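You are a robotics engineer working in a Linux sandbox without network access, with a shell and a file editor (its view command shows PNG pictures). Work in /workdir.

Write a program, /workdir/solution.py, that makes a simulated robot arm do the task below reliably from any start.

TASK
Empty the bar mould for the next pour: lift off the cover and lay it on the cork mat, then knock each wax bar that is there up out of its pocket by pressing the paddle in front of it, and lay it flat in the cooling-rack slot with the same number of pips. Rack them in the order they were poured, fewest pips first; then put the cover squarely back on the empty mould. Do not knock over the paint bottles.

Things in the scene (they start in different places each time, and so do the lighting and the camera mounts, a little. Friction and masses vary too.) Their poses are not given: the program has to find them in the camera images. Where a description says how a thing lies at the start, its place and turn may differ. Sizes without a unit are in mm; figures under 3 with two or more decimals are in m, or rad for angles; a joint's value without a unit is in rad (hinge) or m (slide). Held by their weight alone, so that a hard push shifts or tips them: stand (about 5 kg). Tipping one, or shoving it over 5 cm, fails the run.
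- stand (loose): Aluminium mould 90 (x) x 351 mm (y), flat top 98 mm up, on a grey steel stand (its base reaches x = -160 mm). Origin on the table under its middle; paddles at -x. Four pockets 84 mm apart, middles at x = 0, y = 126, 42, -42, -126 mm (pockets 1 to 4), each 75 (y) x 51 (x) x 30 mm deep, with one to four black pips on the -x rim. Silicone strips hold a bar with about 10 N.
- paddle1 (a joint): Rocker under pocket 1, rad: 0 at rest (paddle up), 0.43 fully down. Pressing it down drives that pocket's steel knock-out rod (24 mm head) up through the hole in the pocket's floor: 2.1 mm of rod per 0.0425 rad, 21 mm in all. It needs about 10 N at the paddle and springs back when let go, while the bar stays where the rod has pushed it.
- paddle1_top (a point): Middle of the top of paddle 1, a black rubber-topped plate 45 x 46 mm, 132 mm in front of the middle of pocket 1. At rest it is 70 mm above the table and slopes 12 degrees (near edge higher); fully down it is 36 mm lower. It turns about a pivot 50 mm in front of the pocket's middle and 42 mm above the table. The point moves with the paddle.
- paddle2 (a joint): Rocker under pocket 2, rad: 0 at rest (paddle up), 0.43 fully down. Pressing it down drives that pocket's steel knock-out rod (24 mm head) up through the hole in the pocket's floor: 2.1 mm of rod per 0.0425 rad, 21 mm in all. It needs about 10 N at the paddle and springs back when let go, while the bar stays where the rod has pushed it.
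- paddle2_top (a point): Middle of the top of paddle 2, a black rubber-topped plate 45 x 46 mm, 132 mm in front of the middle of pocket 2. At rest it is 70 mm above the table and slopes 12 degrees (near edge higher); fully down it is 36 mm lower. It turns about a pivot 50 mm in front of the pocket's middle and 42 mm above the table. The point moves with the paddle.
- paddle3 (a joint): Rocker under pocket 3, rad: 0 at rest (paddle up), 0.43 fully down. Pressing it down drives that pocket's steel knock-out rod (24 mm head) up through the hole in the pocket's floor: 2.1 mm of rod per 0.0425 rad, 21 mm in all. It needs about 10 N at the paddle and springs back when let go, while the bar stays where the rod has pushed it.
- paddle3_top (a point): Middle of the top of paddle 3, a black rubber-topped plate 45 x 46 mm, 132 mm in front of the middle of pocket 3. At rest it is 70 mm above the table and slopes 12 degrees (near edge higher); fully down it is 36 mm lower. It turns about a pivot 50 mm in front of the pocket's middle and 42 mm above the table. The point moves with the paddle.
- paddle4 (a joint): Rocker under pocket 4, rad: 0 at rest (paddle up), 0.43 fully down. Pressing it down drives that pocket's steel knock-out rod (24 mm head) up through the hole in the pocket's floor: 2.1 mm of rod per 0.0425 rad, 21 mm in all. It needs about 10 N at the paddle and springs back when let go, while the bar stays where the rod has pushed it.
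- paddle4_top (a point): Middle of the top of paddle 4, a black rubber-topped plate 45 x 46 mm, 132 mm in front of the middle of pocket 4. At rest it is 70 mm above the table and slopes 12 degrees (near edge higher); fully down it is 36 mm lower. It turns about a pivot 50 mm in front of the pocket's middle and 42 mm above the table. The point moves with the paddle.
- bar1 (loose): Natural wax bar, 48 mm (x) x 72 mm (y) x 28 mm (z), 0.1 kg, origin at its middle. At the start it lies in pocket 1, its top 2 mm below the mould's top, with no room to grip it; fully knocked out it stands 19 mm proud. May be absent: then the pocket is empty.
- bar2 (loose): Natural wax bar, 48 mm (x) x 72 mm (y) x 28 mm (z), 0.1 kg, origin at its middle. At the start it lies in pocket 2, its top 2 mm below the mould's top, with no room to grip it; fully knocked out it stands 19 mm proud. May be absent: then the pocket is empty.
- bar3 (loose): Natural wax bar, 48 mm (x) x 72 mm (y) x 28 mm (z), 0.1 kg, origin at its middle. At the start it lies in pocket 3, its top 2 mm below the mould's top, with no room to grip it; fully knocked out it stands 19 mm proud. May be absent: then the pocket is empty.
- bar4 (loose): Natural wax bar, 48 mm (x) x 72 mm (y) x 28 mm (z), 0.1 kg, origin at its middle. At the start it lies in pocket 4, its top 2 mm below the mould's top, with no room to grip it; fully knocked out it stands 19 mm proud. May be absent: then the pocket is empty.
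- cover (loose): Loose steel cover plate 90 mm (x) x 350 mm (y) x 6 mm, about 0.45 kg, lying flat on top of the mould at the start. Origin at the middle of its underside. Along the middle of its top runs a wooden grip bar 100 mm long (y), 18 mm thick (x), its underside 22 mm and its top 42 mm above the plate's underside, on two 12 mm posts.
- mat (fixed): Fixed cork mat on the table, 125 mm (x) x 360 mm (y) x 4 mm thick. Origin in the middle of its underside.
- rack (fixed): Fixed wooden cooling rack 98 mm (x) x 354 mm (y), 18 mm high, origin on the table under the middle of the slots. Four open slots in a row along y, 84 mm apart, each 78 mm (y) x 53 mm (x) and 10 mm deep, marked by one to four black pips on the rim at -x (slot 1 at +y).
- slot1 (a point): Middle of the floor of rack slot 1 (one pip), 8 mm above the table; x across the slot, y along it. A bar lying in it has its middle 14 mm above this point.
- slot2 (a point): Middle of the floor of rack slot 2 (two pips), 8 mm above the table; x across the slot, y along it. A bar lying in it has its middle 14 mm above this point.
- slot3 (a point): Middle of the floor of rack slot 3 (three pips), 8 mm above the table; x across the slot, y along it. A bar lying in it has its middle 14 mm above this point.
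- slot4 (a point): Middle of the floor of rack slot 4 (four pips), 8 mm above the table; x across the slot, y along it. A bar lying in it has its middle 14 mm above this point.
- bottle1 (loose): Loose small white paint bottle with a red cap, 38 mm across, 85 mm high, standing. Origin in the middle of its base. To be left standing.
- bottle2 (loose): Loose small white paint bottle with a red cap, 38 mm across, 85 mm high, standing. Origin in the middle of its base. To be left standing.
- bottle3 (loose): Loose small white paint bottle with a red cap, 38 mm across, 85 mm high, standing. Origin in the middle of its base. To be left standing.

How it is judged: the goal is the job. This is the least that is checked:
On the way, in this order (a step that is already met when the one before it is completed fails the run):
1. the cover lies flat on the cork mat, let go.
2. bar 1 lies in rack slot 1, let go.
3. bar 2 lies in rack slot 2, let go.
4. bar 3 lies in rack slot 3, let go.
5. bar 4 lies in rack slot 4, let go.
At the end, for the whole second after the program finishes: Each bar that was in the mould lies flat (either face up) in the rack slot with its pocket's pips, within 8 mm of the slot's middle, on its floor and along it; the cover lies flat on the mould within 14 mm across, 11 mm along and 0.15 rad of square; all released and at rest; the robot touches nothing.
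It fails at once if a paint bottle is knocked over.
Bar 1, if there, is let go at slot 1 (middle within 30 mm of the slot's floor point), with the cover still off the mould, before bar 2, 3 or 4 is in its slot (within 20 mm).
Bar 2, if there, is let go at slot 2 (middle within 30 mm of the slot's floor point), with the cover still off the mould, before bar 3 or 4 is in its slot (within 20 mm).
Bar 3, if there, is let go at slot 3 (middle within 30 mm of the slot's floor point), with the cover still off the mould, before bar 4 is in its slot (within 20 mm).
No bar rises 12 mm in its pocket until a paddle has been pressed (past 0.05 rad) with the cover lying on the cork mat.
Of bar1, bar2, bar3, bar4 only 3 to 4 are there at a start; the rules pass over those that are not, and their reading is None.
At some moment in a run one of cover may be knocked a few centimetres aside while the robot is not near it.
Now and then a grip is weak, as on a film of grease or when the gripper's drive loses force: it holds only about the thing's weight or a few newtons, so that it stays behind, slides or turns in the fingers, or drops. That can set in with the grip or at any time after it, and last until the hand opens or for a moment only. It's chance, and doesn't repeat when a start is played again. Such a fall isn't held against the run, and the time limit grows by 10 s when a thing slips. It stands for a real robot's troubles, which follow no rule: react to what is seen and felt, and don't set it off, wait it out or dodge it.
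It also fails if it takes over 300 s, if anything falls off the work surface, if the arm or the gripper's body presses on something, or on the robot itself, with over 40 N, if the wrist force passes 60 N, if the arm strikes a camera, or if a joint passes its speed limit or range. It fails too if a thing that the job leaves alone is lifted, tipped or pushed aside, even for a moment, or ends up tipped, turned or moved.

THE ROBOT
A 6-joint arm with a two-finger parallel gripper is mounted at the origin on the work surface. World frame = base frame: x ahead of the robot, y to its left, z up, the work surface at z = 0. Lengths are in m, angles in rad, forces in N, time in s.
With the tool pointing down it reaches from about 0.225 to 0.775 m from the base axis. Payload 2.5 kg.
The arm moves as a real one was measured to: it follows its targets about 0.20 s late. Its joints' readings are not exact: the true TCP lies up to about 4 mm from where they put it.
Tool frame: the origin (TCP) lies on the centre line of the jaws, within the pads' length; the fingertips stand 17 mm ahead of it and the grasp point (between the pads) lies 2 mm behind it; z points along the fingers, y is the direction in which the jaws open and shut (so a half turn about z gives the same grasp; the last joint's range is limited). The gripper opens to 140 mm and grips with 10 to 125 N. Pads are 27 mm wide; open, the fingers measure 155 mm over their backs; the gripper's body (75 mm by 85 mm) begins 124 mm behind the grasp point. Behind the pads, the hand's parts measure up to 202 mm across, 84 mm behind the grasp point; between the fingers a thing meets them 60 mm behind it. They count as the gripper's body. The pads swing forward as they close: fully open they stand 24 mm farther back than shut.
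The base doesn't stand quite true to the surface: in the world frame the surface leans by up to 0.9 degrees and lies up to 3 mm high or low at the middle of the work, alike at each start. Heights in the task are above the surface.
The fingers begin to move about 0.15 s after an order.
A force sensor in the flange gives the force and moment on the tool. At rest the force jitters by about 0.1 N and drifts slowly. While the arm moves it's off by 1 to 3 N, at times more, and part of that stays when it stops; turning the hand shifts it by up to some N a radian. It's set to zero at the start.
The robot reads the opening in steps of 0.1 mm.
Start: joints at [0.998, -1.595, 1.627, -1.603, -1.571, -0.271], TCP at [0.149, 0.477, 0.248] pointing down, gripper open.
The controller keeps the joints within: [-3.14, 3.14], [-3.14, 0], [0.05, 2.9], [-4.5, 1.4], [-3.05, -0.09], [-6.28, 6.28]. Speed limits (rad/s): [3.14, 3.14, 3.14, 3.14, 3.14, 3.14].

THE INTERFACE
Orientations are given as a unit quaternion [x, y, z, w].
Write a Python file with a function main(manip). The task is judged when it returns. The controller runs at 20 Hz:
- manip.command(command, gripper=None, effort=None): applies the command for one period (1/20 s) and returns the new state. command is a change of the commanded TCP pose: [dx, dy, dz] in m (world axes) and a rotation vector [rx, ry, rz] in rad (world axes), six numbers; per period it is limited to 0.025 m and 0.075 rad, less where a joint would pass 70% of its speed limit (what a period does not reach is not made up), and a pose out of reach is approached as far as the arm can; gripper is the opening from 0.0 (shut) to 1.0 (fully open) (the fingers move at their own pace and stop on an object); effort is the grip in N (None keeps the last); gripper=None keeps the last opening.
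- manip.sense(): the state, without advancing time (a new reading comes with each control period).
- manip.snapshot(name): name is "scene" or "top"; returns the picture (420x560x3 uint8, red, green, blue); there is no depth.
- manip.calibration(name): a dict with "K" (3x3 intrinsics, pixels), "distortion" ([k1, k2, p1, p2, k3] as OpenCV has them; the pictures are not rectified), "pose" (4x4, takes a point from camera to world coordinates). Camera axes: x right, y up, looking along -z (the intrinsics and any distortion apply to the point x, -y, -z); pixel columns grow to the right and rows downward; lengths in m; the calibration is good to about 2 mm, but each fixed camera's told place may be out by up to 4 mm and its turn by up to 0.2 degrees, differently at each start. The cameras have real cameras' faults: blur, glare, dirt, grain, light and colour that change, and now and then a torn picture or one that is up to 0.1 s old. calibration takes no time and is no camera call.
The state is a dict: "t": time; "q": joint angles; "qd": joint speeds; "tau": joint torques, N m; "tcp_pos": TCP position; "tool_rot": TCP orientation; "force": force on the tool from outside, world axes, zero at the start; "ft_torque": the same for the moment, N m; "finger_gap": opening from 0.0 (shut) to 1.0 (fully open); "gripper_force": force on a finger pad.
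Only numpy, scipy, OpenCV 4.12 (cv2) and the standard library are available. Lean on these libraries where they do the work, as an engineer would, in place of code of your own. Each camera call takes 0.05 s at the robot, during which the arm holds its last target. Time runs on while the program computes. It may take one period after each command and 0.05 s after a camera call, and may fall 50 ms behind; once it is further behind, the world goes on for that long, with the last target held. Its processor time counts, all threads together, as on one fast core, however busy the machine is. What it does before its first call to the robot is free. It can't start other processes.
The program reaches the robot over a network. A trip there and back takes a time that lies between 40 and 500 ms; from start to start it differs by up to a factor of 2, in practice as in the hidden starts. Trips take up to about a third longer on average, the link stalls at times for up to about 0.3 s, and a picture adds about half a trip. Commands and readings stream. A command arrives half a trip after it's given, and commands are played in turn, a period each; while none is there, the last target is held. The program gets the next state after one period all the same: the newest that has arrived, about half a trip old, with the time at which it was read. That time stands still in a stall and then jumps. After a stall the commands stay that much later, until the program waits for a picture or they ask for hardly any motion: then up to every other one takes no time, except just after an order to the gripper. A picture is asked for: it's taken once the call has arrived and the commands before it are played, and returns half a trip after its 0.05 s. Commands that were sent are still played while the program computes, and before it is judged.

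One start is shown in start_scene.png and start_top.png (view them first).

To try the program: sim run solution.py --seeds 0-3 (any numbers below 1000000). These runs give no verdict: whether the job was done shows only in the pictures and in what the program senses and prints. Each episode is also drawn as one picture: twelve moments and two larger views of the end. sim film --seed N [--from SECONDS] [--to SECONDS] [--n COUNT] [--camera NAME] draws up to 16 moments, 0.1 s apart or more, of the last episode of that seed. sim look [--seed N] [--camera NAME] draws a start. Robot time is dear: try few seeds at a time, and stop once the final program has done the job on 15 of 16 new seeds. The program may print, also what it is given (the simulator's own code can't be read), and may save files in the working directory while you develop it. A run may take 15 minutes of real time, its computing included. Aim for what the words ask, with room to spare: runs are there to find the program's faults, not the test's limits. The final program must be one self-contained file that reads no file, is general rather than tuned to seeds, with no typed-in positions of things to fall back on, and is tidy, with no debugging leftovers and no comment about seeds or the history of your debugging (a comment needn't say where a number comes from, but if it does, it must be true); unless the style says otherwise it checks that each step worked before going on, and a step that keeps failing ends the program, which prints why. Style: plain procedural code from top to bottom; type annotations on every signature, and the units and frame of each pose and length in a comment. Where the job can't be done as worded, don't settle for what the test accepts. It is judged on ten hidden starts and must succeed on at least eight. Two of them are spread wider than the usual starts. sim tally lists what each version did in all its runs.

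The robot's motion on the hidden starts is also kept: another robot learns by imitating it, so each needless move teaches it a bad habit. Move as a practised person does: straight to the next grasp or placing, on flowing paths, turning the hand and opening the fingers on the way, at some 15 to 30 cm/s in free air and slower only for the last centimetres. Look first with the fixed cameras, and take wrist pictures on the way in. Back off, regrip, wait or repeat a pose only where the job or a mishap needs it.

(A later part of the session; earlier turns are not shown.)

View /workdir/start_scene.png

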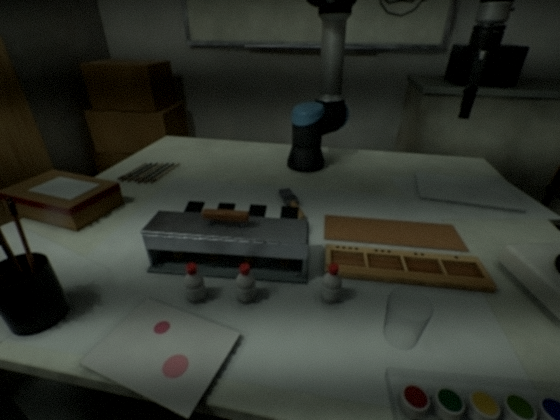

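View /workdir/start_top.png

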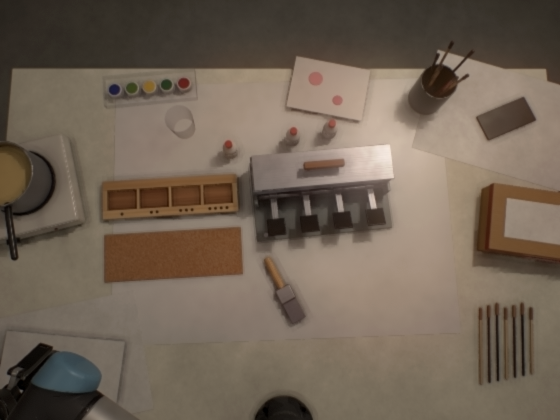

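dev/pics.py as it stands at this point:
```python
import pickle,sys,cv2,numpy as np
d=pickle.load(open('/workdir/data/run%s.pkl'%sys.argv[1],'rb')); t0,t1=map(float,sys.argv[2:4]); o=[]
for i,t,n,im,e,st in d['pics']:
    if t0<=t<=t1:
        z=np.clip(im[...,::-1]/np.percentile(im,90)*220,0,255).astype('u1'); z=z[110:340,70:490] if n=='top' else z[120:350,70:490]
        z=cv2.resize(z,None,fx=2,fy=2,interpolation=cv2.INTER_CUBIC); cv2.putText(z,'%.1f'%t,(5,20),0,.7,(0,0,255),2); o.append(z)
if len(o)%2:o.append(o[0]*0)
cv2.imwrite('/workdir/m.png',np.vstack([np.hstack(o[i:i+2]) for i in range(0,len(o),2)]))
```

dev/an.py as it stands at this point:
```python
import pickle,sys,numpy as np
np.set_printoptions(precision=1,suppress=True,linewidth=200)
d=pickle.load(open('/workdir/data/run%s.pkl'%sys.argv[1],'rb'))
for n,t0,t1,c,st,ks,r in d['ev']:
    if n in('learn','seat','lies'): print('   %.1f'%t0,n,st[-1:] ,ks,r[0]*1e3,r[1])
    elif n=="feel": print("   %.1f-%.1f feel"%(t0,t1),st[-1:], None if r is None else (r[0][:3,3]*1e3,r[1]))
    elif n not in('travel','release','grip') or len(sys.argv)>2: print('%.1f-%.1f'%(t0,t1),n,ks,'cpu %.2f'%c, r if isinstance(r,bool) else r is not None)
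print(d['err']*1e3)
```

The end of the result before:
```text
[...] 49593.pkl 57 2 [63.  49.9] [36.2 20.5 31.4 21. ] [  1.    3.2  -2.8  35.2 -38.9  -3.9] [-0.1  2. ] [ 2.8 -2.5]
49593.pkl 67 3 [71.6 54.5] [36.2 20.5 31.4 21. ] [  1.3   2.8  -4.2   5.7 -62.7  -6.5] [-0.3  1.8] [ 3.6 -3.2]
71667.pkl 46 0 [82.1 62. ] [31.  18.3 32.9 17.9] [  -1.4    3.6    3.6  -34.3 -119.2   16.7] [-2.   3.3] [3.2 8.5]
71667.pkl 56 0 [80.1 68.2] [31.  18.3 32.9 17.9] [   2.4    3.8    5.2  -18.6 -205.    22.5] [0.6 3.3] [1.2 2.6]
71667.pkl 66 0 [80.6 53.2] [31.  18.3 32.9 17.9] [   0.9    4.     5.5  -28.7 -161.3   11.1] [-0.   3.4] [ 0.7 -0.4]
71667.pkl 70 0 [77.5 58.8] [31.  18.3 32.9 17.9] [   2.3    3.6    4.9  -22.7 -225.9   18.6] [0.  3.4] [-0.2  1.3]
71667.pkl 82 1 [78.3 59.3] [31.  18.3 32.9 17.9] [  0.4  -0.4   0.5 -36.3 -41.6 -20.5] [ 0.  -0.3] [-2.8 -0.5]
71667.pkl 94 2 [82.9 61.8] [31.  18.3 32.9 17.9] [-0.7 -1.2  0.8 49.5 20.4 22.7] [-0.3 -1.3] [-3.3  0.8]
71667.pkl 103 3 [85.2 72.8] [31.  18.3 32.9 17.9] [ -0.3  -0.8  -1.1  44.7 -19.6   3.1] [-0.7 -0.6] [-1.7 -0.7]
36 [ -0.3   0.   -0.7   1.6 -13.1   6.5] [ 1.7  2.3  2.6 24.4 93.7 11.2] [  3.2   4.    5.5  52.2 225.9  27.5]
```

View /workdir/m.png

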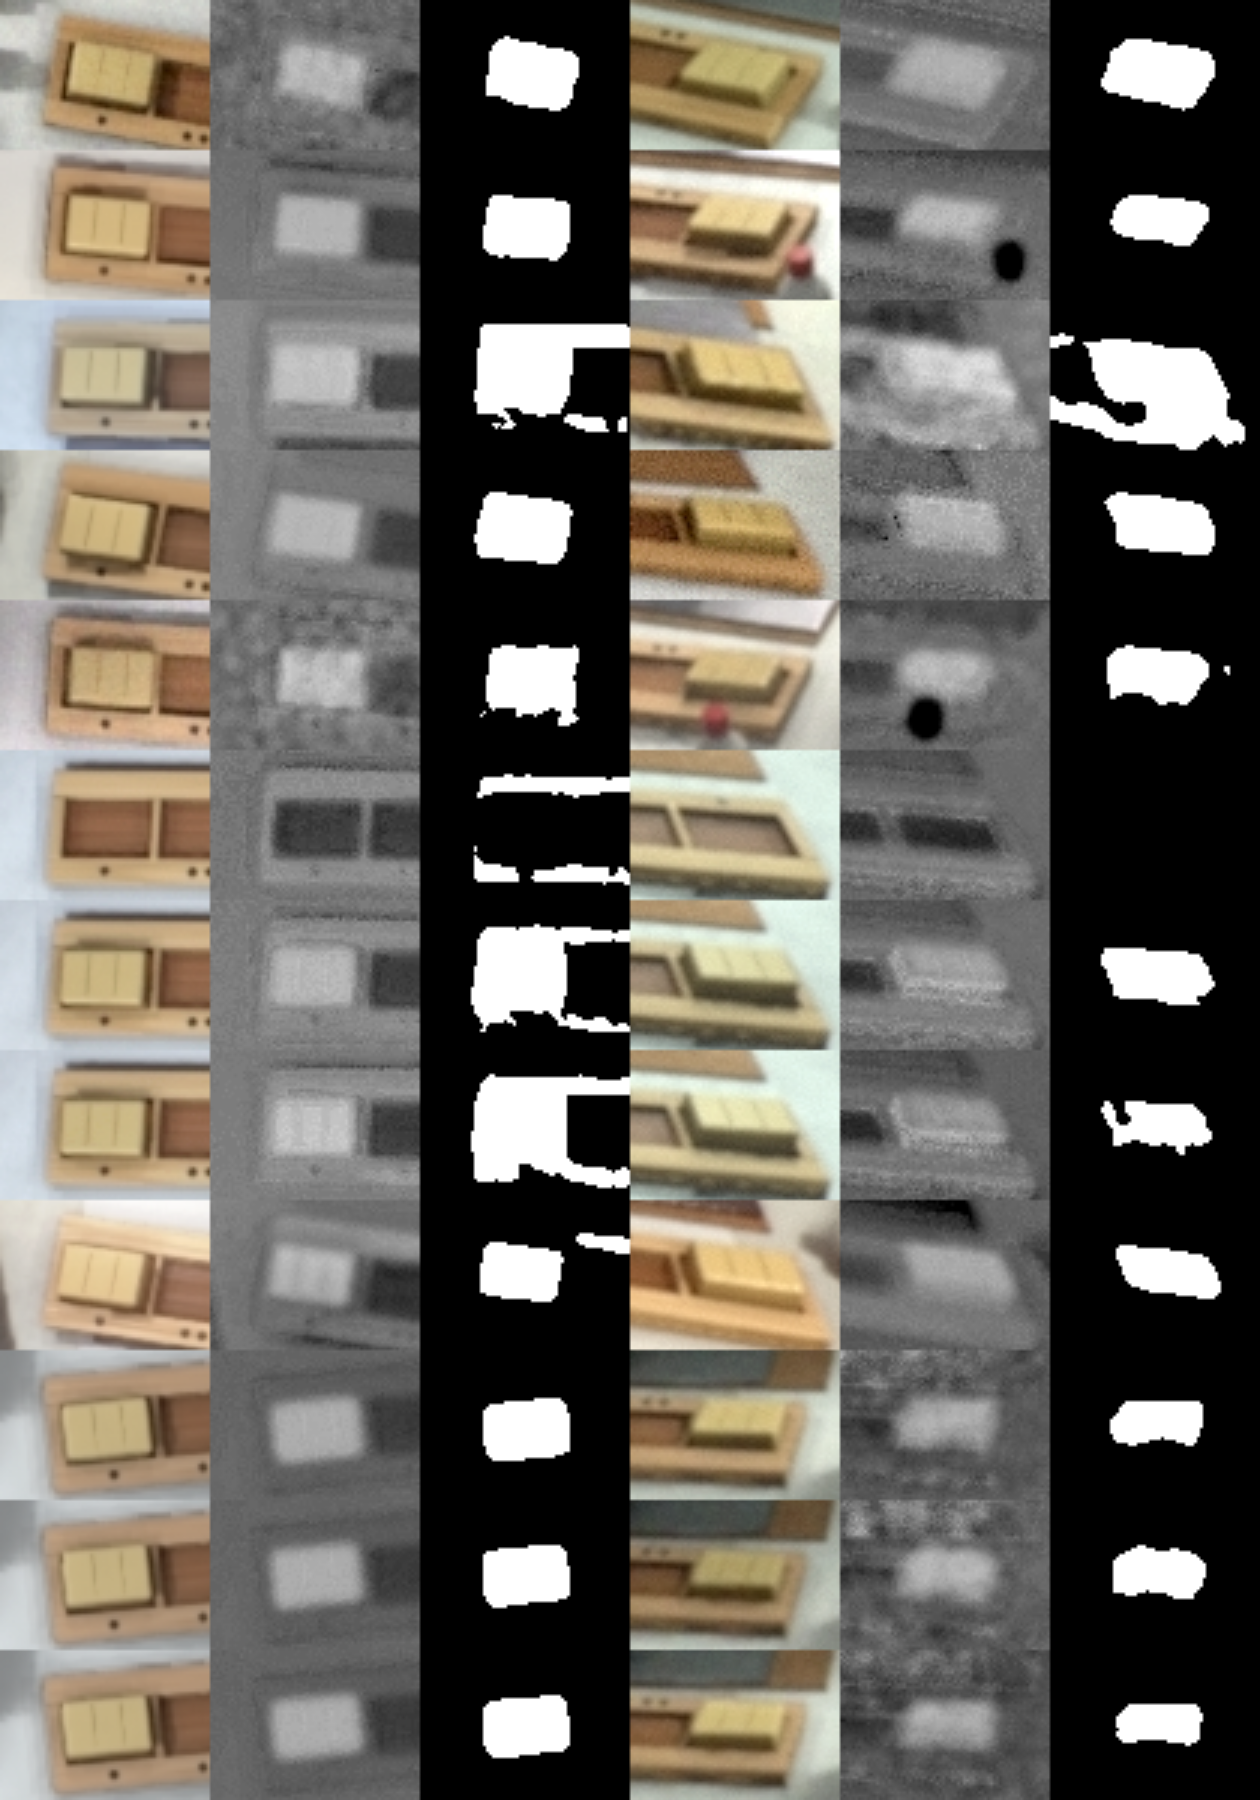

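```bash
cd /workdir; cat > dev/lg.py <<'E'
import pickle,sys,numpy as np
np.set_printoptions(precision=1,suppress=True,linewidth=200)
d=pickle.load(open('/workdir/data/run%s.pkl'%sys.argv[1],'rb')); t0,t1=map(float,sys.argv[2:4]); n=int(sys.argv[4])
for i,(c,g,s,st) in enumerate(d['log']):
    if t0<=s['t']<=t1 and i%n==0: print('%.2f'%s['t'],st[-1:],c*1e3,s['tcp_pos']*1e3,s['force'],s['ft_torque']*10,'%.1f %.1f'%(s['finger_gap']*140,s['gripper_force']))
E
python dev/lg.py 20395 4.6 6.2 1; python dev/an.py 20395 | sed -n '/take_from_pocket/,$p' | head -20; python dev/lg.py 20395 35.8 37.6 2;  python dev/an.py 9909 | grep -E "feel"; python dev/pics.py 20395 39 41
```

View /workdir/pics/film_27_0.png

```text
4.62 ('travel',) [ 615.7 -147.3  141.2] [ 615.8 -147.   166.8] [2.5 1.9 0.8] [ 0.4  0.1 -0.1] 60.0 0.0
4.68 ('travel',) [ 615.7 -147.3  137.5] [ 615.8 -147.1  161.3] [2.  1.8 0. ] [ 0.4  0.  -0.2] 60.0 0.0
4.72 ('travel',) [ 615.7 -147.3  134.5] [ 615.8 -147.1  157.6] [1.9 2.1 0.6] [ 0.4  0.1 -0.3] 60.0 0.0
4.78 ('travel',) [ 615.7 -147.3  133.6] [ 615.8 -147.2  152.7] [1.8 1.9 0.2] [ 0.2  0.  -0.4] 60.0 0.0
4.83 ('grip',) [ 615.7 -147.3  133.6] [ 615.8 -147.2  148.6] [1.8 2.2 0.8] [ 0.5  0.1 -0.1] 60.0 0.0
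4.88 ('grip',) [ 615.7 -147.3  133.6] [ 615.8 -147.2  144.8] [1.8 1.8 0.4] [ 0.5 -0.  -0.2] 60.0 0.0
4.92 ('grip',) [ 615.7 -147.3  133.6] [ 615.7 -147.2  141.8] [ 1.4  2.1 -0.4] [ 0.3  0.1 -0.3] 60.0 0.0
4.97 ('grip',) [ 615.7 -147.3  133.6] [ 615.7 -147.3  139.4] [ 1.6  1.4 -0. ] [ 0.3  0.  -0.3] 60.0 0.0
5.01 ('grip',) [ 615.7 -147.3  133.6] [ 615.7 -147.3  137.6] [1.4 2.1 0.2] [ 0.4 -0.1 -0.1] 60.0 0.0
5.08 ('grip',) [ 615.7 -147.3  133.6] [ 615.7 -147.3  135.5] [1.4 2.6 0.2] [ 0.4  0.  -0.3] 50.1 0.0
5.13 ('grip',) [ 615.7 -147.3  133.6] [ 615.7 -147.3  134.8] [2.1 2.4 0.6] [ 0.4  0.1 -0.4] 37.7 0.0
5.18 ('grip',) [ 615.7 -147.3  133.6] [ 615.7 -147.3  134.3] [1.7 2.5 0.9] [ 0.5  0.1 -0.1] 25.2 0.0
5.23 ('grip',) [ 615.7 -147.3  133.6] [ 615.7 -147.4  134.2] [ 3.1  1.2 -1.1] [-4.1 -4.4  0.1] 17.4 11.4
5.28 ('travel',) [ 615.7 -147.3  134.7] [ 615.8 -147.4  134.1] [0.5 2.9 4.4] [1.5 5.3 0.1] 17.4 11.9
5.33 ('travel',) [ 615.7 -147.3  137.9] [ 615.8 -147.4  134.1] [-0.1  2.9  5.9] [2.1 6.9 0.1] 17.4 12.1
5.38 ('travel',) [ 615.7 -147.2  141.8] [ 615.8 -147.4  134.1] [-0.3  3.   6.1] [2.2 7.7 0. ] 17.4 12.2
5.42 ('travel',) [ 615.7 -147.2  145.8] [ 615.8 -147.4  134.1] [1.7 2.3 1.3] [-0.2  0.9 -0.1] 17.4 11.8
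5.47 ('travel',) [ 615.2 -146.3  150.8] [ 615.7 -147.3  134.2] [ 2.6  2.4 -1. ] [ 0.3 -2.7 -0.1] 17.4 11.5
5.53 ('travel',) [ 613.2 -142.4  156.4] [ 615.7 -147.2  135.2] [ 2.9  2.4 -1. ] [ 0.9 -2.4 -0.2] 17.4 11.3
5.58 ('travel',) [ 609.5 -135.4  161.1] [ 615.7 -147.2  137.5] [ 2.4  2.4 -1.3] [ 0.6 -1.4 -0.3] 17.4 10.7
5.62 ('travel',) [ 604.4 -125.7  164.6] [ 615.7 -147.1  139.7] [ 2.   2.4 -1.4] [ 0.5 -1.9 -0. ] 17.4 10.2
5.67 ('travel',) [ 598.2 -114.1  166.9] [ 615.6 -146.9  142.4] [ 2.9  1.5 -1.7] [-0.1 -3.2  0. ] 17.4 9.7
5.72 ('travel',) [ 591.9 -102.   168.2] [ 614.9 -145.6  146.8] [ 3.1  1.4 -1.6] [-1.1 -4.   0. ] 17.4 9.7
5.78 ('travel',) [585.5 -89.8 168.8] [ 613.1 -142.2  151.8] [ 3.7  0.8 -1.5] [-1.8 -4.5 -0. ] 17.3 9.7
5.83 ('travel',) [579.1 -77.7 168.9] [ 610.5 -137.1  155.9] [ 3.7  0.4 -0.5] [-2.4 -4.5 -0.1] 16.8 9.6
5.88 ('travel',) [572.7 -65.5 168.8] [ 606.8 -129.9  159.6] [ 2.1  1.  -0. ] [-0.9 -0.5 -0.2] 1.6 0.0
5.91 ('release',) [572.7 -65.5 168.8] [ 604.6 -125.6  161.2] [ 1.6  1.9 -0.1] [-0.7 -0.5 -0.2] 0.3 0.0
5.97 ('release',) [572.7 -65.5 168.8] [ 598.  -112.6  164.6] [0.7 0.9 0.1] [-0.2 -0.3 -0.3] 0.0 0.0
6.03 ('release',) [572.7 -65.5 168.8] [ 592.4 -101.8  166.3] [2.3 1.1 0.5] [-0.1 -0.2 -0.2] 0.0 0.0
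6.08 ('release',) [572.7 -65.5 168.8] [585.9 -89.3 167.6] [2.1 2.5 0.8] [ 2.4  1.  -0.3] 0.0 0.0
6.12 ('release',) [572.7 -65.5 168.8] [582.8 -83.4 168. ] [1.1 3.8 0.3] [ 2.6  1.  -0.4] 0.0 0.0
6.18 ('travel',) [572.7 -65.5 169.9] [578.4 -75.2 168.6] [1.2 2.8 0.3] [ 1.8  0.9 -0.2] 7.9 0.0
   36.8 learn ('take_from_pocket',) [] [0.2] True
34.9-36.8 take_from_pocket [0] cpu 0.05 True
36.8-37.6 lay_in_slot [0] cpu 0.02 False
   39.5-39.8 feel ('stand_clear',) None
37.6-39.8 stand_clear [] cpu 0.05 False
37.6-39.8 find_bar [0] cpu 0.14 True
   39.8 seat ('recover_bar',) [0] [  40.8 -406.8   74.3  150.    62.   195.5] False
   42.2-45.7 feel ('take_loose',) (array([593.9, -24.8, 111.9]), array([-1.5, -0.5,  7.2]))
39.8-46.1 take_loose [] cpu 0.14 True
   48.6-50.2 feel ('lay_in_slot',) (array([565.3, 385.5,  34. ]), array([-0. ,  0.2, 11. ]))
   50.5 learn ('lay_in_slot',) [] [3.] True
   50.5 learn ('lay_in_slot',) [] [0.3 0.8] True
46.1-50.5 lay_in_slot [0] cpu 0.10 True
   53.1-53.3 feel ('stand_clear',) None
50.5-53.3 stand_clear [] cpu 0.07 False
50.5-53.3 find_bar [0] cpu 0.17 True
   53.3 seat ('recover_bar',) [0] [ -1.4  -0.4  -3.3  13.2 -56.8  -0.1] True
37.6-53.3 recover_bar [0] cpu 0.54 False
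   55.5-56.6 feel ('knock_out',) (array([ 477.5, -126.8,   48.5]), array([-6.3,  1.9, 17. ]))
   56.7 learn ('knock_out',) [] [-0.5] True
35.83 ('travel',) [593.9 -22.1 115.6] [594.7 -25.4 138.9] [1.7 3.1 0.2] [ 1.   0.2 -0.3] 64.1 0.0
35.93 ('take_from_pocket',) [593.9 -22.1 115.6] [594.2 -23.3 130. ] [1.8 2.4 1. ] [ 0.8  0.2 -0.2] 64.1 0.0
36.02 ('take_from_pocket',) [593.9 -22.1 115.6] [594.  -22.5 123. ] [ 1.5  2.  -0.3] [ 0.7  0.2 -0.1] 64.1 0.0
36.12 ('take_from_pocket',) [593.9 -22.1 115.6] [593.9 -22.2 118.6] [1.7 1.8 0.2] [ 0.4  0.  -0.3] 64.1 0.0
36.23 ('take_from_pocket',) [593.9 -22.1 115.6] [593.9 -22.1 116.8] [1.5 2.3 0.2] [ 0.3  0.  -0.2] 61.7 0.0
36.32 ('take_from_pocket',) [593.9 -22.1 115.6] [593.9 -22.1 116.1] [1.6 2.2 0.4] [ 0.5  0.1 -0.2] 59.2 0.0
36.43 ('take_from_pocket',) [593.9 -22.1 115.6] [593.9 -22.1 115.8] [1.6 2.1 0.6] [ 0.5  0.1 -0.2] 55.9 0.0
36.53 ('grip',) [593.9 -22.1 115.6] [593.9 -22.1 115.7] [1.6 2.3 0.6] [ 0.4  0.1 -0.2] 53.0 0.0
36.63 ('grip',) [593.9 -22.1 115.6] [593.9 -22.1 115.7] [1.4 2.3 0.6] [ 0.4  0.  -0.3] 50.2 0.0
36.72 ('grip',) [593.9 -22.1 115.6] [593.9 -22.  115.6] [4.  3.  1.3] [ 2.4 -5.  -0. ] 48.0 0.3
36.82 ('take_from_pocket',) [593.7 -22.1 115.6] [593.9 -22.  115.7] [0.8 2.4 1.9] [ 1.   2.8 -0.5] 47.4 10.1
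36.91 ('travel',) [593.7 -22.  120. ] [593.9 -22.  115.7] [0.8 2.4 2.2] [ 1.   3.  -0.4] 47.4 10.1
37.03 ('travel',) [593.7 -22.  128. ] [593.9 -22.1 115.7] [2.  2.  0.3] [ 0.2 -0.3 -0.3] 47.4 10.1
37.12 ('travel',) [593.6 -21.9 136. ] [593.8 -22.  116.5] [ 3.   2.2 -1.3] [ 1.  -4.3 -0.3] 47.4 10.0
37.23 ('travel',) [593.4 -18.1 147.9] [593.7 -22.  120.5] [ 3.   2.3 -1. ] [ 1.  -4.1 -0.4] 47.4 10.0
37.33 ('travel',) [592.1  -0.9 159.5] [593.7 -21.9 126.8] [ 1.8  2.5 -0.8] [ 0.4 -0.2 -0.2] 45.9 9.7
37.43 ('release',) [591.2  12.1 163.1] [593.6 -20.9 135.8] [2.1 1.7 0.3] [-0.9  0.1 -0.2] 4.6 0.0
37.53 ('release',) [591.2  12.1 163.1] [593.3 -14.3 146.4] [2.2 0.5 0. ] [-1.7 -0.1 -0.3] 0.0 0.0
   7.7-8.8 feel ('carry_cover',) (array([432.2, 272.7,  36.4]), array([-6.6, -2.1, 19.2]))
   12.7-14.3 feel ('knock_out',) (array([419.2, -32.4,  47.6]), array([-6.7,  0.1, 15.1]))
   19.2-20.9 feel ('lay_in_slot',) (array([601.7, 386.4,  34.1]), array([-4.4, -1.7, 15.8]))
   24.4-25.7 feel ('knock_out',) (array([ 434.2, -115.3,   47.3]), array([-7.9,  5.8, 15.7]))
   31.0-33.2 feel ('lay_in_slot',) (array([598.6, 302.3,  29.8]), array([-1.8, -0.7,  6.8]))
   36.7-38.0 feel ('knock_out',) (array([ 448.3, -198.4,   48.8]), array([-6.6,  4.1, 15.2]))
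   43.3-44.9 feel ('lay_in_slot',) (array([595.4, 218.4,  34.5]), array([-1.1, -0.3,  6. ]))
   48.4-49.4 feel ('knock_out',) (array([ 462.8, -281.2,   49.5]), array([-7.3,  4.2, 16.4]))
   54.6-56.9 feel ('lay_in_slot',) (array([592.5, 134.4,  31.4]), array([-2.4,  0.7,  9.3]))
   62.5-63.4 feel ('carry_cover',) (array([ 570.1, -133.2,  134. ]), array([-1.6,  0.4,  7.3]))
```

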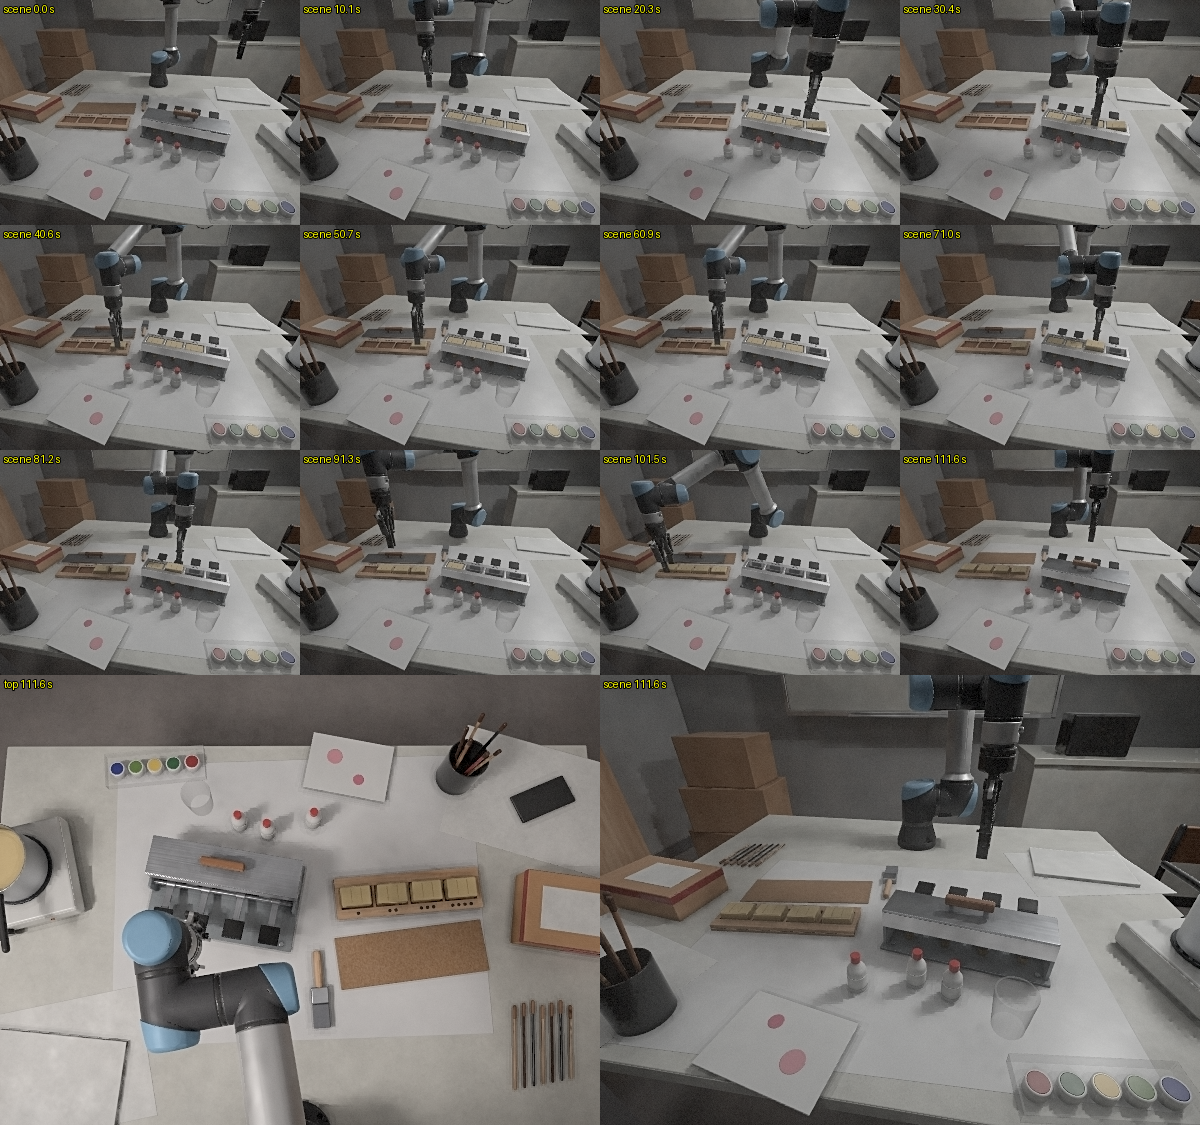

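```bash
cd /workdir; python dev/lg.py 9909 37.6 41.8 2;  python dev/lg.py 9909 43.4 45.4 2; python dev/lg.py 9909 28.4 29.5 2;python dev/lg.py 9909 32.6 33.6 2
```

```text
37.62 ('feel',) [ 448.2 -198.1   47.6] [ 448.  -198.3   51. ] [-5.2 -1.3  6.4] [-1.2 13.9 -0.2] -0.0 3.3
37.74 ('feel',) [ 448.2 -198.1   47.2] [ 448.  -198.3   50.3] [-4.9 -1.1  6.6] [-0.3 13.2  0.1] -0.0 3.3
37.83 ('feel',) [ 448.2 -198.1   46.6] [ 448.2 -198.4   49.5] [-6.6  0.7 13.2] [ 4.9 17.6 -0.1] -0.0 6.9
37.93 ('feel',) [ 448.2 -198.1   45.8] [ 448.3 -198.4   49. ] [-8.4  2.5 19.6] [11.  23.9  0.3] -0.0 10.2
38.04 ('knock_out',) [ 448.2 -198.1   48.8] [ 448.4 -198.4   48.6] [-10.1   4.1  24.8] [16.1 28.8  0.1] -0.0 12.8
38.62 ('travel',) [ 448.2 -198.1   53.3] [ 448.2 -198.4   49.3] [-7.   0.9 12.9] [ 6.2 19.6  0. ] -0.0 7.0
38.71 ('travel',) [ 448.2 -198.1   66.6] [ 448.2 -198.3   49.4] [-6.7  0.5 11.1] [ 4.8 18.1 -0.1] -0.0 6.2
38.82 ('travel',) [ 448.2 -198.1   88.7] [ 447.9 -198.3   51.4] [-4.2 -2.7  1.2] [-4.6 10.3 -0.3] -0.0 1.3
38.91 ('travel',) [ 450.7 -197.6  116.2] [ 447.8 -198.2   57.6] [-3.7 -1.8  0.5] [-2.8  8.3 -0.3] -0.0 1.0
39.01 ('travel',) [ 460.3 -195.9  142.1] [ 448.3 -198.1   71.2] [-0.8 -0.2 -0.3] [ 0.6 -1.  -0.2] -0.0 0.3
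39.11 ('travel',) [ 478.8 -192.5  160.2] [ 449.4 -198.2   90.9] [-2.1 -2.2  0. ] [-0.6  1.7  0. ] -0.0 0.0
39.22 ('travel',) [ 504.7 -187.8  167.8] [ 454.6 -197.7  116.6] [-2.7 -0.9  0.2] [-0.4  2.1 -0.2] -0.0 0.0
39.31 ('travel',) [ 532.  -182.9  167.4] [ 464.7 -196.1  137.2] [-2.6 -1.5  0.9] [-0.7  2.7 -0.1] 6.0 0.0
39.41 ('travel',) [ 558.2 -178.2  161.9] [ 482.3 -193.1  153.9] [-2.8 -1.5  1.6] [-0.4  2.2 -0.3] 30.7 0.0
39.52 ('travel',) [ 574.2 -175.3  149.8] [ 507.1 -188.7  163.1] [-1.7 -1.1  1.3] [-0.6  2.  -0.3] 57.8 0.0
39.61 ('travel',) [ 577.6 -174.6  137.3] [ 530.1 -184.5  164.4] [-0.4 -0.2  0.8] [-0.4  1.  -0. ] 63.9 0.0
39.71 ('travel',) [ 577.7 -174.7  129.3] [ 552.5 -180.2  159.3] [-0.3 -0.2  1.7] [-0.2 -0.3 -0.3] 64.1 0.0
39.82 ('travel',) [ 577.7 -174.8  121.4] [ 567.5 -177.   148.5] [-1.2 -0.8 -0.4] [-0.3 -0.3  0. ] 64.1 0.0
39.92 ('travel',) [ 577.7 -174.8  117. ] [ 573.7 -175.6  138.6] [-1.3 -1.2  0.8] [-0.5  0.6 -0. ] 64.1 0.0
40.02 ('take_from_pocket',) [ 577.7 -174.8  117. ] [ 576.2 -175.1  130. ] [-1.7 -0.6  0.8] [-0.5  1.  -0. ] 64.1 0.0
40.12 ('take_from_pocket',) [ 577.7 -174.8  117. ] [ 577.1 -174.9  122.9] [-0.6 -1.2 -0. ] [-0.5  1.  -0.1] 64.1 0.0
40.21 ('take_from_pocket',) [ 577.7 -174.8  117. ] [ 577.4 -174.8  119.5] [-1.2 -1.2 -0.2] [-0.5  1.  -0.1] 64.1 0.0
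40.32 ('take_from_pocket',) [ 577.7 -174.8  117. ] [ 577.6 -174.8  117.9] [-1.2 -0.9  0.4] [-0.6  1.4 -0.2] 61.2 0.0
40.42 ('take_from_pocket',) [ 577.7 -174.8  117. ] [ 577.7 -174.8  117.3] [-1.5 -1.2  0.7] [-0.6  1.4 -0.1] 58.4 0.0
40.52 ('take_from_pocket',) [ 577.7 -174.8  117. ] [ 577.7 -174.8  117.1] [-1.6 -1.   0.7] [-0.7  1.2 -0.1] 55.7 0.0
40.62 ('grip',) [ 577.7 -174.8  117. ] [ 577.7 -174.8  117. ] [-1.4 -1.1  0.6] [-0.7  1.4 -0.1] 52.9 0.0
40.72 ('grip',) [ 577.7 -174.8  117. ] [ 577.7 -174.8  117. ] [-1.5 -1.2  0.6] [-0.6  1.2 -0. ] 50.1 0.0
40.81 ('grip',) [ 577.7 -174.8  117. ] [ 577.8 -174.8  117. ] [-2.2 -0.8  2. ] [0.6 4.1 0.6] 47.5 9.0
40.91 ('travel',) [ 577.7 -174.8  118.1] [ 577.7 -174.8  117.1] [-2.2 -0.7  2. ] [0.1 3.5 0.6] 47.5 9.8
41.01 ('travel',) [ 577.6 -174.7  125.4] [ 577.7 -174.8  117.1] [-1.9 -1.   1.9] [-0.1  3.3  0.5] 47.5 9.8
41.12 ('travel',) [ 577.6 -174.7  133.3] [ 577.5 -174.8  117.3] [-0.9 -2.1 -4.8] [-4.5 -0.6  0.4] 47.5 10.4
41.21 ('travel',) [ 577.6 -174.   142.5] [ 577.4 -174.6  119.8] [-0.6 -0.8 -6.1] [-0.6 -1.9  0.2] 47.5 10.4
41.32 ('travel',) [ 578.  -164.1  155.7] [ 577.5 -174.6  126.2] [-1.2 -1.4 -1.1] [-0.4  0.7  0.1] 47.5 10.7
41.42 ('travel',) [ 579.1 -140.7  164.5] [ 577.5 -174.3  134. ] [-1.6 -1.  -1.7] [-1.2  1.1 -0.1] 47.5 10.7
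41.51 ('travel',) [ 580.3 -113.3  167.6] [ 577.7 -170.9  143.2] [-0.7 -3.2 -1.7] [-2.4 -0.5  0. ] 47.5 10.4
41.61 ('travel',) [581.6 -85.7 167.8] [ 578.5 -159.1  153.6] [-2.1 -3.3 -0.3] [-2.4  1.2 -0.2] 47.4 11.3
41.71 ('travel',) [582.8 -58.1 167.6] [ 579.7 -138.9  161.1] [-1.3 -2.3  0. ] [-1.8  1.1  0. ] 47.4 11.3
43.41 ('feel',) [595.4 218.4  47. ] [595.3 218.1  58.6] [-1.2 -0.5 -1.5] [-0.2  1.   0. ] 47.4 11.3
43.51 ('feel',) [595.4 218.4  47. ] [595.2 218.3  51.7] [-0.7 -0.2 -0.8] [-0.2  0.9 -0.1] 47.4 11.3
43.59 ('feel',) [595.4 218.4  45.7] [595.2 218.4  49. ] [-0.8 -0.7 -1.1] [-0.2  0.9 -0.1] 47.4 11.3
43.72 ('feel',) [595.4 218.4  44. ] [595.2 218.4  47.5] [-0.7 -0.6 -0.7] [-0.4  0.9 -0.1] 47.4 11.3
43.81 ('feel',) [595.4 218.4  43.3] [595.3 218.4  46.8] [-1.  -0.6 -0.6] [-0.3  0.9 -0.1] 47.4 11.3
43.92 ('feel',) [595.4 218.4  42.2] [595.3 218.4  45.4] [-0.8 -0.6 -0.4] [-0.3  1.   0. ] 47.4 11.3
44.02 ('feel',) [595.4 218.4  40.8] [595.3 218.4  44.2] [-0.8 -0.6 -0.7] [-0.3  0.9  0.1] 47.4 11.3
44.12 ('feel',) [595.4 218.4  39.7] [595.3 218.4  43.2] [-0.8 -0.7 -0.5] [-0.3  0.6  0.1] 47.4 11.3
44.22 ('feel',) [595.4 218.4  38.7] [595.3 218.4  42. ] [-0.6 -1.1 -0.5] [-0.5  0.6 -0. ] 47.4 11.3
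44.32 ('feel',) [595.4 218.4  37.4] [595.3 218.4  40.8] [-0.5 -0.9 -0.2] [-0.6  0.7  0.2] 47.4 11.3
44.42 ('feel',) [595.4 218.4  36.2] [595.3 218.4  39.6] [-0.9 -1.2 -0.5] [-0.4  0.8  0.2] 47.4 11.3
44.51 ('feel',) [595.4 218.3  35.1] [595.3 218.4  38.6] [-0.9 -0.7 -0.6] [-0.4  1.  -0.1] 47.4 11.3
44.61 ('feel',) [595.4 218.3  34. ] [595.3 218.3  37.4] [-0.5 -0.6 -0.2] [-0.5  0.8  0. ] 47.4 11.3
44.70 ('feel',) [595.5 218.3  32.8] [595.3 218.3  36.3] [-0.3 -0.3 -0.7] [-0.2  0.6  0. ] 47.4 11.3
44.81 ('feel',) [595.5 218.3  31.6] [595.4 218.3  35.1] [-0.6 -0.7 -0.7] [-0.4  0.8 -0. ] 47.4 11.3
44.92 ('release',) [595.5 218.3  34.5] [595.6 218.4  34.2] [-2.5  0.2  8. ] [ 0.8  8.4 -0.3] 47.4 12.0
45.02 ('release',) [595.5 218.3  34.5] [595.9 218.5  33.9] [-7.  -1.4 21.5] [-3.6 24.8 -0.2] 47.4 13.2
45.09 ('release',) [595.5 218.3  34.5] [596.  218.5  34. ] [-4.  -0.4 13.2] [-1.2 13.2 -0.2] 47.4 12.5
45.22 ('travel',) [595.4 218.4  38.9] [595.5 218.3  33.9] [-1.1 -0.5  0.5] [-0.2  0.9 -0.1] 63.5 0.0
45.32 ('travel',) [595.4 218.4  46.8] [595.5 218.3  34.3] [-0.7 -0.5  0.2] [-0.2  0.9 -0.1] 64.1 0.0
28.44 ('grip',) [563.2 -91.9 116.9] [563.2 -91.9 116.9] [-1.3 -1.1  0.2] [-0.6  1.1 -0.1] 51.4 0.0
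28.54 ('grip',) [563.2 -91.9 116.9] [563.2 -91.9 116.9] [-1.3 -0.8  0.2] [-0.5  1.2 -0.2] 48.6 0.0
28.64 ('take_from_pocket',) [563.2 -91.9 116.9] [563.2 -91.9 116.9] [-2.1 -0.6  1.6] [0.1 3.5 0.5] 47.5 9.8
28.74 ('travel',) [563.1 -91.8 121.3] [563.2 -91.8 116.9] [-2.2 -0.6  1.5] [0.1 3.3 0.3] 47.5 9.8
28.82 ('travel',) [563.  -91.8 129.3] [563.2 -91.9 116.9] [-1.9 -0.6  1.4] [0.1 3.5 0.4] 47.5 9.8
28.93 ('travel',) [563.  -91.7 137.3] [563.2 -91.8 117. ] [-1.9 -1.1 -0.2] [-1.2  2.3  0.4] 47.5 10.0
29.02 ('travel',) [563.3 -87.8 149.3] [562.9 -91.8 117.7] [-0.4 -1.3 -5.9] [-2.3 -1.6  0.2] 47.5 10.4
29.14 ('travel',) [564.9 -70.5 160.9] [562.8 -91.7 123.3] [-1.6 -1.4 -2.5] [-0.4  1.3 -0.1] 47.5 10.7
29.23 ('travel',) [567.2 -43.8 166.5] [563.  -91.7 129.8] [-1.1 -0.4 -1.4] [-0.4  0.9 -0.1] 47.5 10.7
29.33 ('travel',) [569.7 -16.2 167.9] [563.1 -90.1 138.8] [-1.7 -1.8 -1.4] [-1.9  1.2 -0.1] 47.5 10.7
29.44 ('travel',) [572.2  11.4 167.7] [564.2 -81.  150.3] [-2.  -2.2 -1. ] [-2.5  1.2 -0.2] 47.5 10.7
32.64 ('feel',) [598.4 302.2  32.7] [598.3 302.2  36.1] [-0.8 -0.6 -0.6] [-0.4  1.   0.2] 47.5 10.7
32.73 ('feel',) [598.4 302.2  31.7] [598.3 302.2  35.1] [-0.7 -0.6 -0.9] [-0.3  1.   0.2] 47.5 10.7
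32.84 ('feel',) [598.4 302.2  30.4] [598.3 302.2  33.8] [-0.4 -0.4 -1. ] [-0.3  0.7  0.1] 47.5 10.7
32.94 ('feel',) [598.4 302.2  29.2] [598.3 302.2  32.7] [-0.4 -0.6 -0.9] [-0.3  0.6 -0. ] 47.5 10.7
33.04 ('feel',) [598.4 302.2  28.5] [598.3 302.2  31.5] [-0.4 -0.7 -0.8] [-0.4  0.9  0.1] 47.5 10.7
33.13 ('feel',) [598.4 302.2  28.5] [598.3 302.2  30.4] [-0.3 -0.9 -0.5] [-0.2  0.7  0. ] 47.5 10.7
33.23 ('feel',) [598.4 302.2  28.5] [598.6 302.3  29.8] [-2.2 -0.7  7.4] [-2.1  4.9  0. ] 47.5 11.2
33.33 ('release',) [598.4 302.2  29.8] [598.8 302.3  29.7] [-3.  -0.9 10.6] [-3.3  7.3 -0. ] 47.5 11.4
33.43 ('release',) [598.4 302.2  29.8] [598.9 302.4  29.7] [-2.9 -1.1 10.2] [-3.2  6.8 -0.1] 47.5 11.4
33.54 ('travel',) [598.4 302.2  30.9] [598.6 302.3  29.6] [-0.8 -1.   0.1] [-0.4  0.9  0.1] 55.4 0.0
```

```bash
cd /workdir; cat > dev/sm.py <<'E'
import pickle,sys,glob,os,numpy as np
np.set_printoptions(precision=0,suppress=True,linewidth=220)
fs=['/workdir/data/run%s.pkl'%i for i in sys.argv[1:]] or sorted(glob.glob('/workdir/data/run*.pkl'),key=os.path.getmtime)
for f in fs:
    d=pickle.load(open(f,'rb')); pk={}
    for c,g,s,st in d['log']:
        key=next((x for x in st[::-1] if x in('carry_cover','knock_out','lay_in_slot','take_from_pocket','take_loose','feel_top')),'other'); pk[key]=max(pk.get(key,0),np.linalg.norm(s['force']))
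    L=lambda w,n:np.array([e[6][0][0]*1e3 for e in d['ev'] if e[0]=='learn' and e[4][-1]==w and len(e[6][0])==n]).round(1).tolist()
    print(f[17:-4],{k[:5]:int(v) for k,v in pk.items()},'pad',L('knock_out',1),'floor',L('lay_in_slot',1),'x',L('take_from_pocket',1),'unc',L('uncover',1))
    print('    cover',[(int(e[1]),*(e[6][:2,3]*1e3).astype(int).tolist()) if e[6] is not None else None for e in d['ev'] if e[0]=='track_cover'],'seat',[(e[6][0][:2]*1e3).round(1).tolist() for e in d['ev'] if e[0]=='seat'])
E
python dev/sm.py
```

```text
94077 {'other': 3, 'carry': 33, 'knock': 26, 'take_': 28, 'lay_i': 28} pad [-4.2, -1.1, -0.5, -0.6] floor [-1.6, -1.4, -1.1, -0.9] x [1.1, 1.1, 0.7, 0.8] unc [2.1, 0.0, 0.5]
    cover [(0, 642, -178), (4, 642, -178), (12, 317, 299), (27, 260, 316), (39, 260, 316), (51, 260, 316), (61, 260, 316), (68, 640, -175)] seat [[-1.4, -3.0], [-2.7, 0.2], [-0.9, 0.8], [-1.5, -0.1]]
90369 {'other': 18, 'carry': 36, 'knock': 33, 'take_': 5, 'lay_i': 24} pad [-4.8, -0.7, -0.4] floor [3.1, -2.0, -2.0] x [-4.6, 0.9, -0.0] unc [-1.3, 2.5]
    cover [(0, 603, 151), (3, 603, 151), (11, 371, -231), (21, 370, -278), (35, 370, -278), (46, 369, -278), (82, 369, -278), (88, 602, 153)] seat [[0.1, -2.4], [0.2, -4.2], [-0.7, -1.7], [-2.4, 2.3], [0.6, -5.6], [0.7, -3.3]]
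20395 {'other': 30, 'carry': 31, 'knock': 30, 'take_': 13, 'lay_i': 29} pad [-2.2, -0.5, -0.3] floor [3.0, -3.0, -2.5] x [0.2, 0.1, 0.7] unc []
    cover [(0, 615, -147), (3, 615, -147), (20, 395, 269), (56, 364, 228), (69, 363, 228), (78, 363, 228), (84, 615, -146)] seat [[40.8, -406.8], [-1.4, -0.4], [-2.9, -1.9], [-2.8, -4.2], [-0.8, 0.1]]
71667 {'other': 26, 'carry': 25, 'knock': 36, 'take_': 29, 'lay_i': 32} pad [-9.6, -8.6, -2.2, -0.9] floor [-0.7, -1.2, -1.1] x [-3.6, 0.0, 0.0, -0.0] unc [-1.3, 2.6, -2.1]
    cover [(0, 603, 171), (3, 603, 171), (11, 413, -273), (70, 427, -323), (82, 427, -324), (94, 427, -324), (103, 427, -324), (109, 604, 166)] seat [[-2.2, 3.7], [0.9, 4.0], [1.0, 2.4], [2.2, 3.1], [0.1, -0.3], [-0.8, -1.3], [-0.6, -0.2]]
17030 {'other': 2, 'carry': 33, 'knock': 32, 'take_': 26, 'lay_i': 25} pad [-5.3, -1.1, -0.5, 0.1] floor [-0.3, -1.3, -1.5, -1.3] x [-2.1, -0.7, -0.1, 0.0] unc [-2.2, 3.0, -0.3]
    cover [(0, 601, 220), (3, 601, 220), (11, 477, -241), (26, 475, -241), (38, 475, -241), (50, 520, -270), (59, 520, -270), (66, 599, 224)] seat [[-1.2, 0.3], [-1.2, -0.7], [1.1, -3.0], [0.4, -5.3]]
26672 {'other': 4, 'carry': 32, 'knock': 36, 'take_': 29, 'lay_i': 29} pad [-8.2, -1.7, -0.6, 0.1] floor [-0.3, -1.5, -1.5, -1.5] x [-1.9, -0.2, -0.1, -0.0] unc [-3.4, -0.1, -0.8]
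    cover [(0, 543, 301), (2, 543, 301), (12, 410, -263), (27, 410, -262), (40, 410, -262), (53, 410, -261), (63, 410, -261), (70, 546, 306)] seat [[-0.8, 0.5], [-0.9, -2.3], [-0.3, -4.1], [-0.6, 0.8]]
9909 {'other': 2, 'carry': 34, 'knock': 36, 'take_': 30, 'lay_i': 26} pad [-3.0, -1.7, 0.0, -0.1] floor [2.1, -3.7, 1.6, -2.5] x [0.2, 0.0, 0.1, 0.0] unc [1.1, 1.0, -6.8]
    cover [(0, 565, -132), (3, 565, -132), (11, 432, 265), (25, 499, 251), (38, 499, 252), (49, 499, 252), (58, 499, 252), (65, 571, -135)] seat [[-1.6, 1.9], [-2.2, 1.2], [-3.1, -0.0], [2.6, 0.2]]
49593 {'other': 2, 'carry': 28, 'knock': 32, 'take_': 32, 'lay_i': 26} pad [-3.1, -0.8, -0.6, -0.5] floor [-2.2, -1.7, -1.4, -1.2] x [0.7, 0.7, 0.7, 0.7] unc [0.2]
    cover [(0, 570, -146), None, (18, 405, 311), (33, 404, 311), (45, 356, 305), (57, 355, 305), (66, 355, 305), (73, 569, -148)] seat [[-0.5, -0.2], [-0.7, 2.7], [2.4, 1.1], [-0.1, 2.3]]
```

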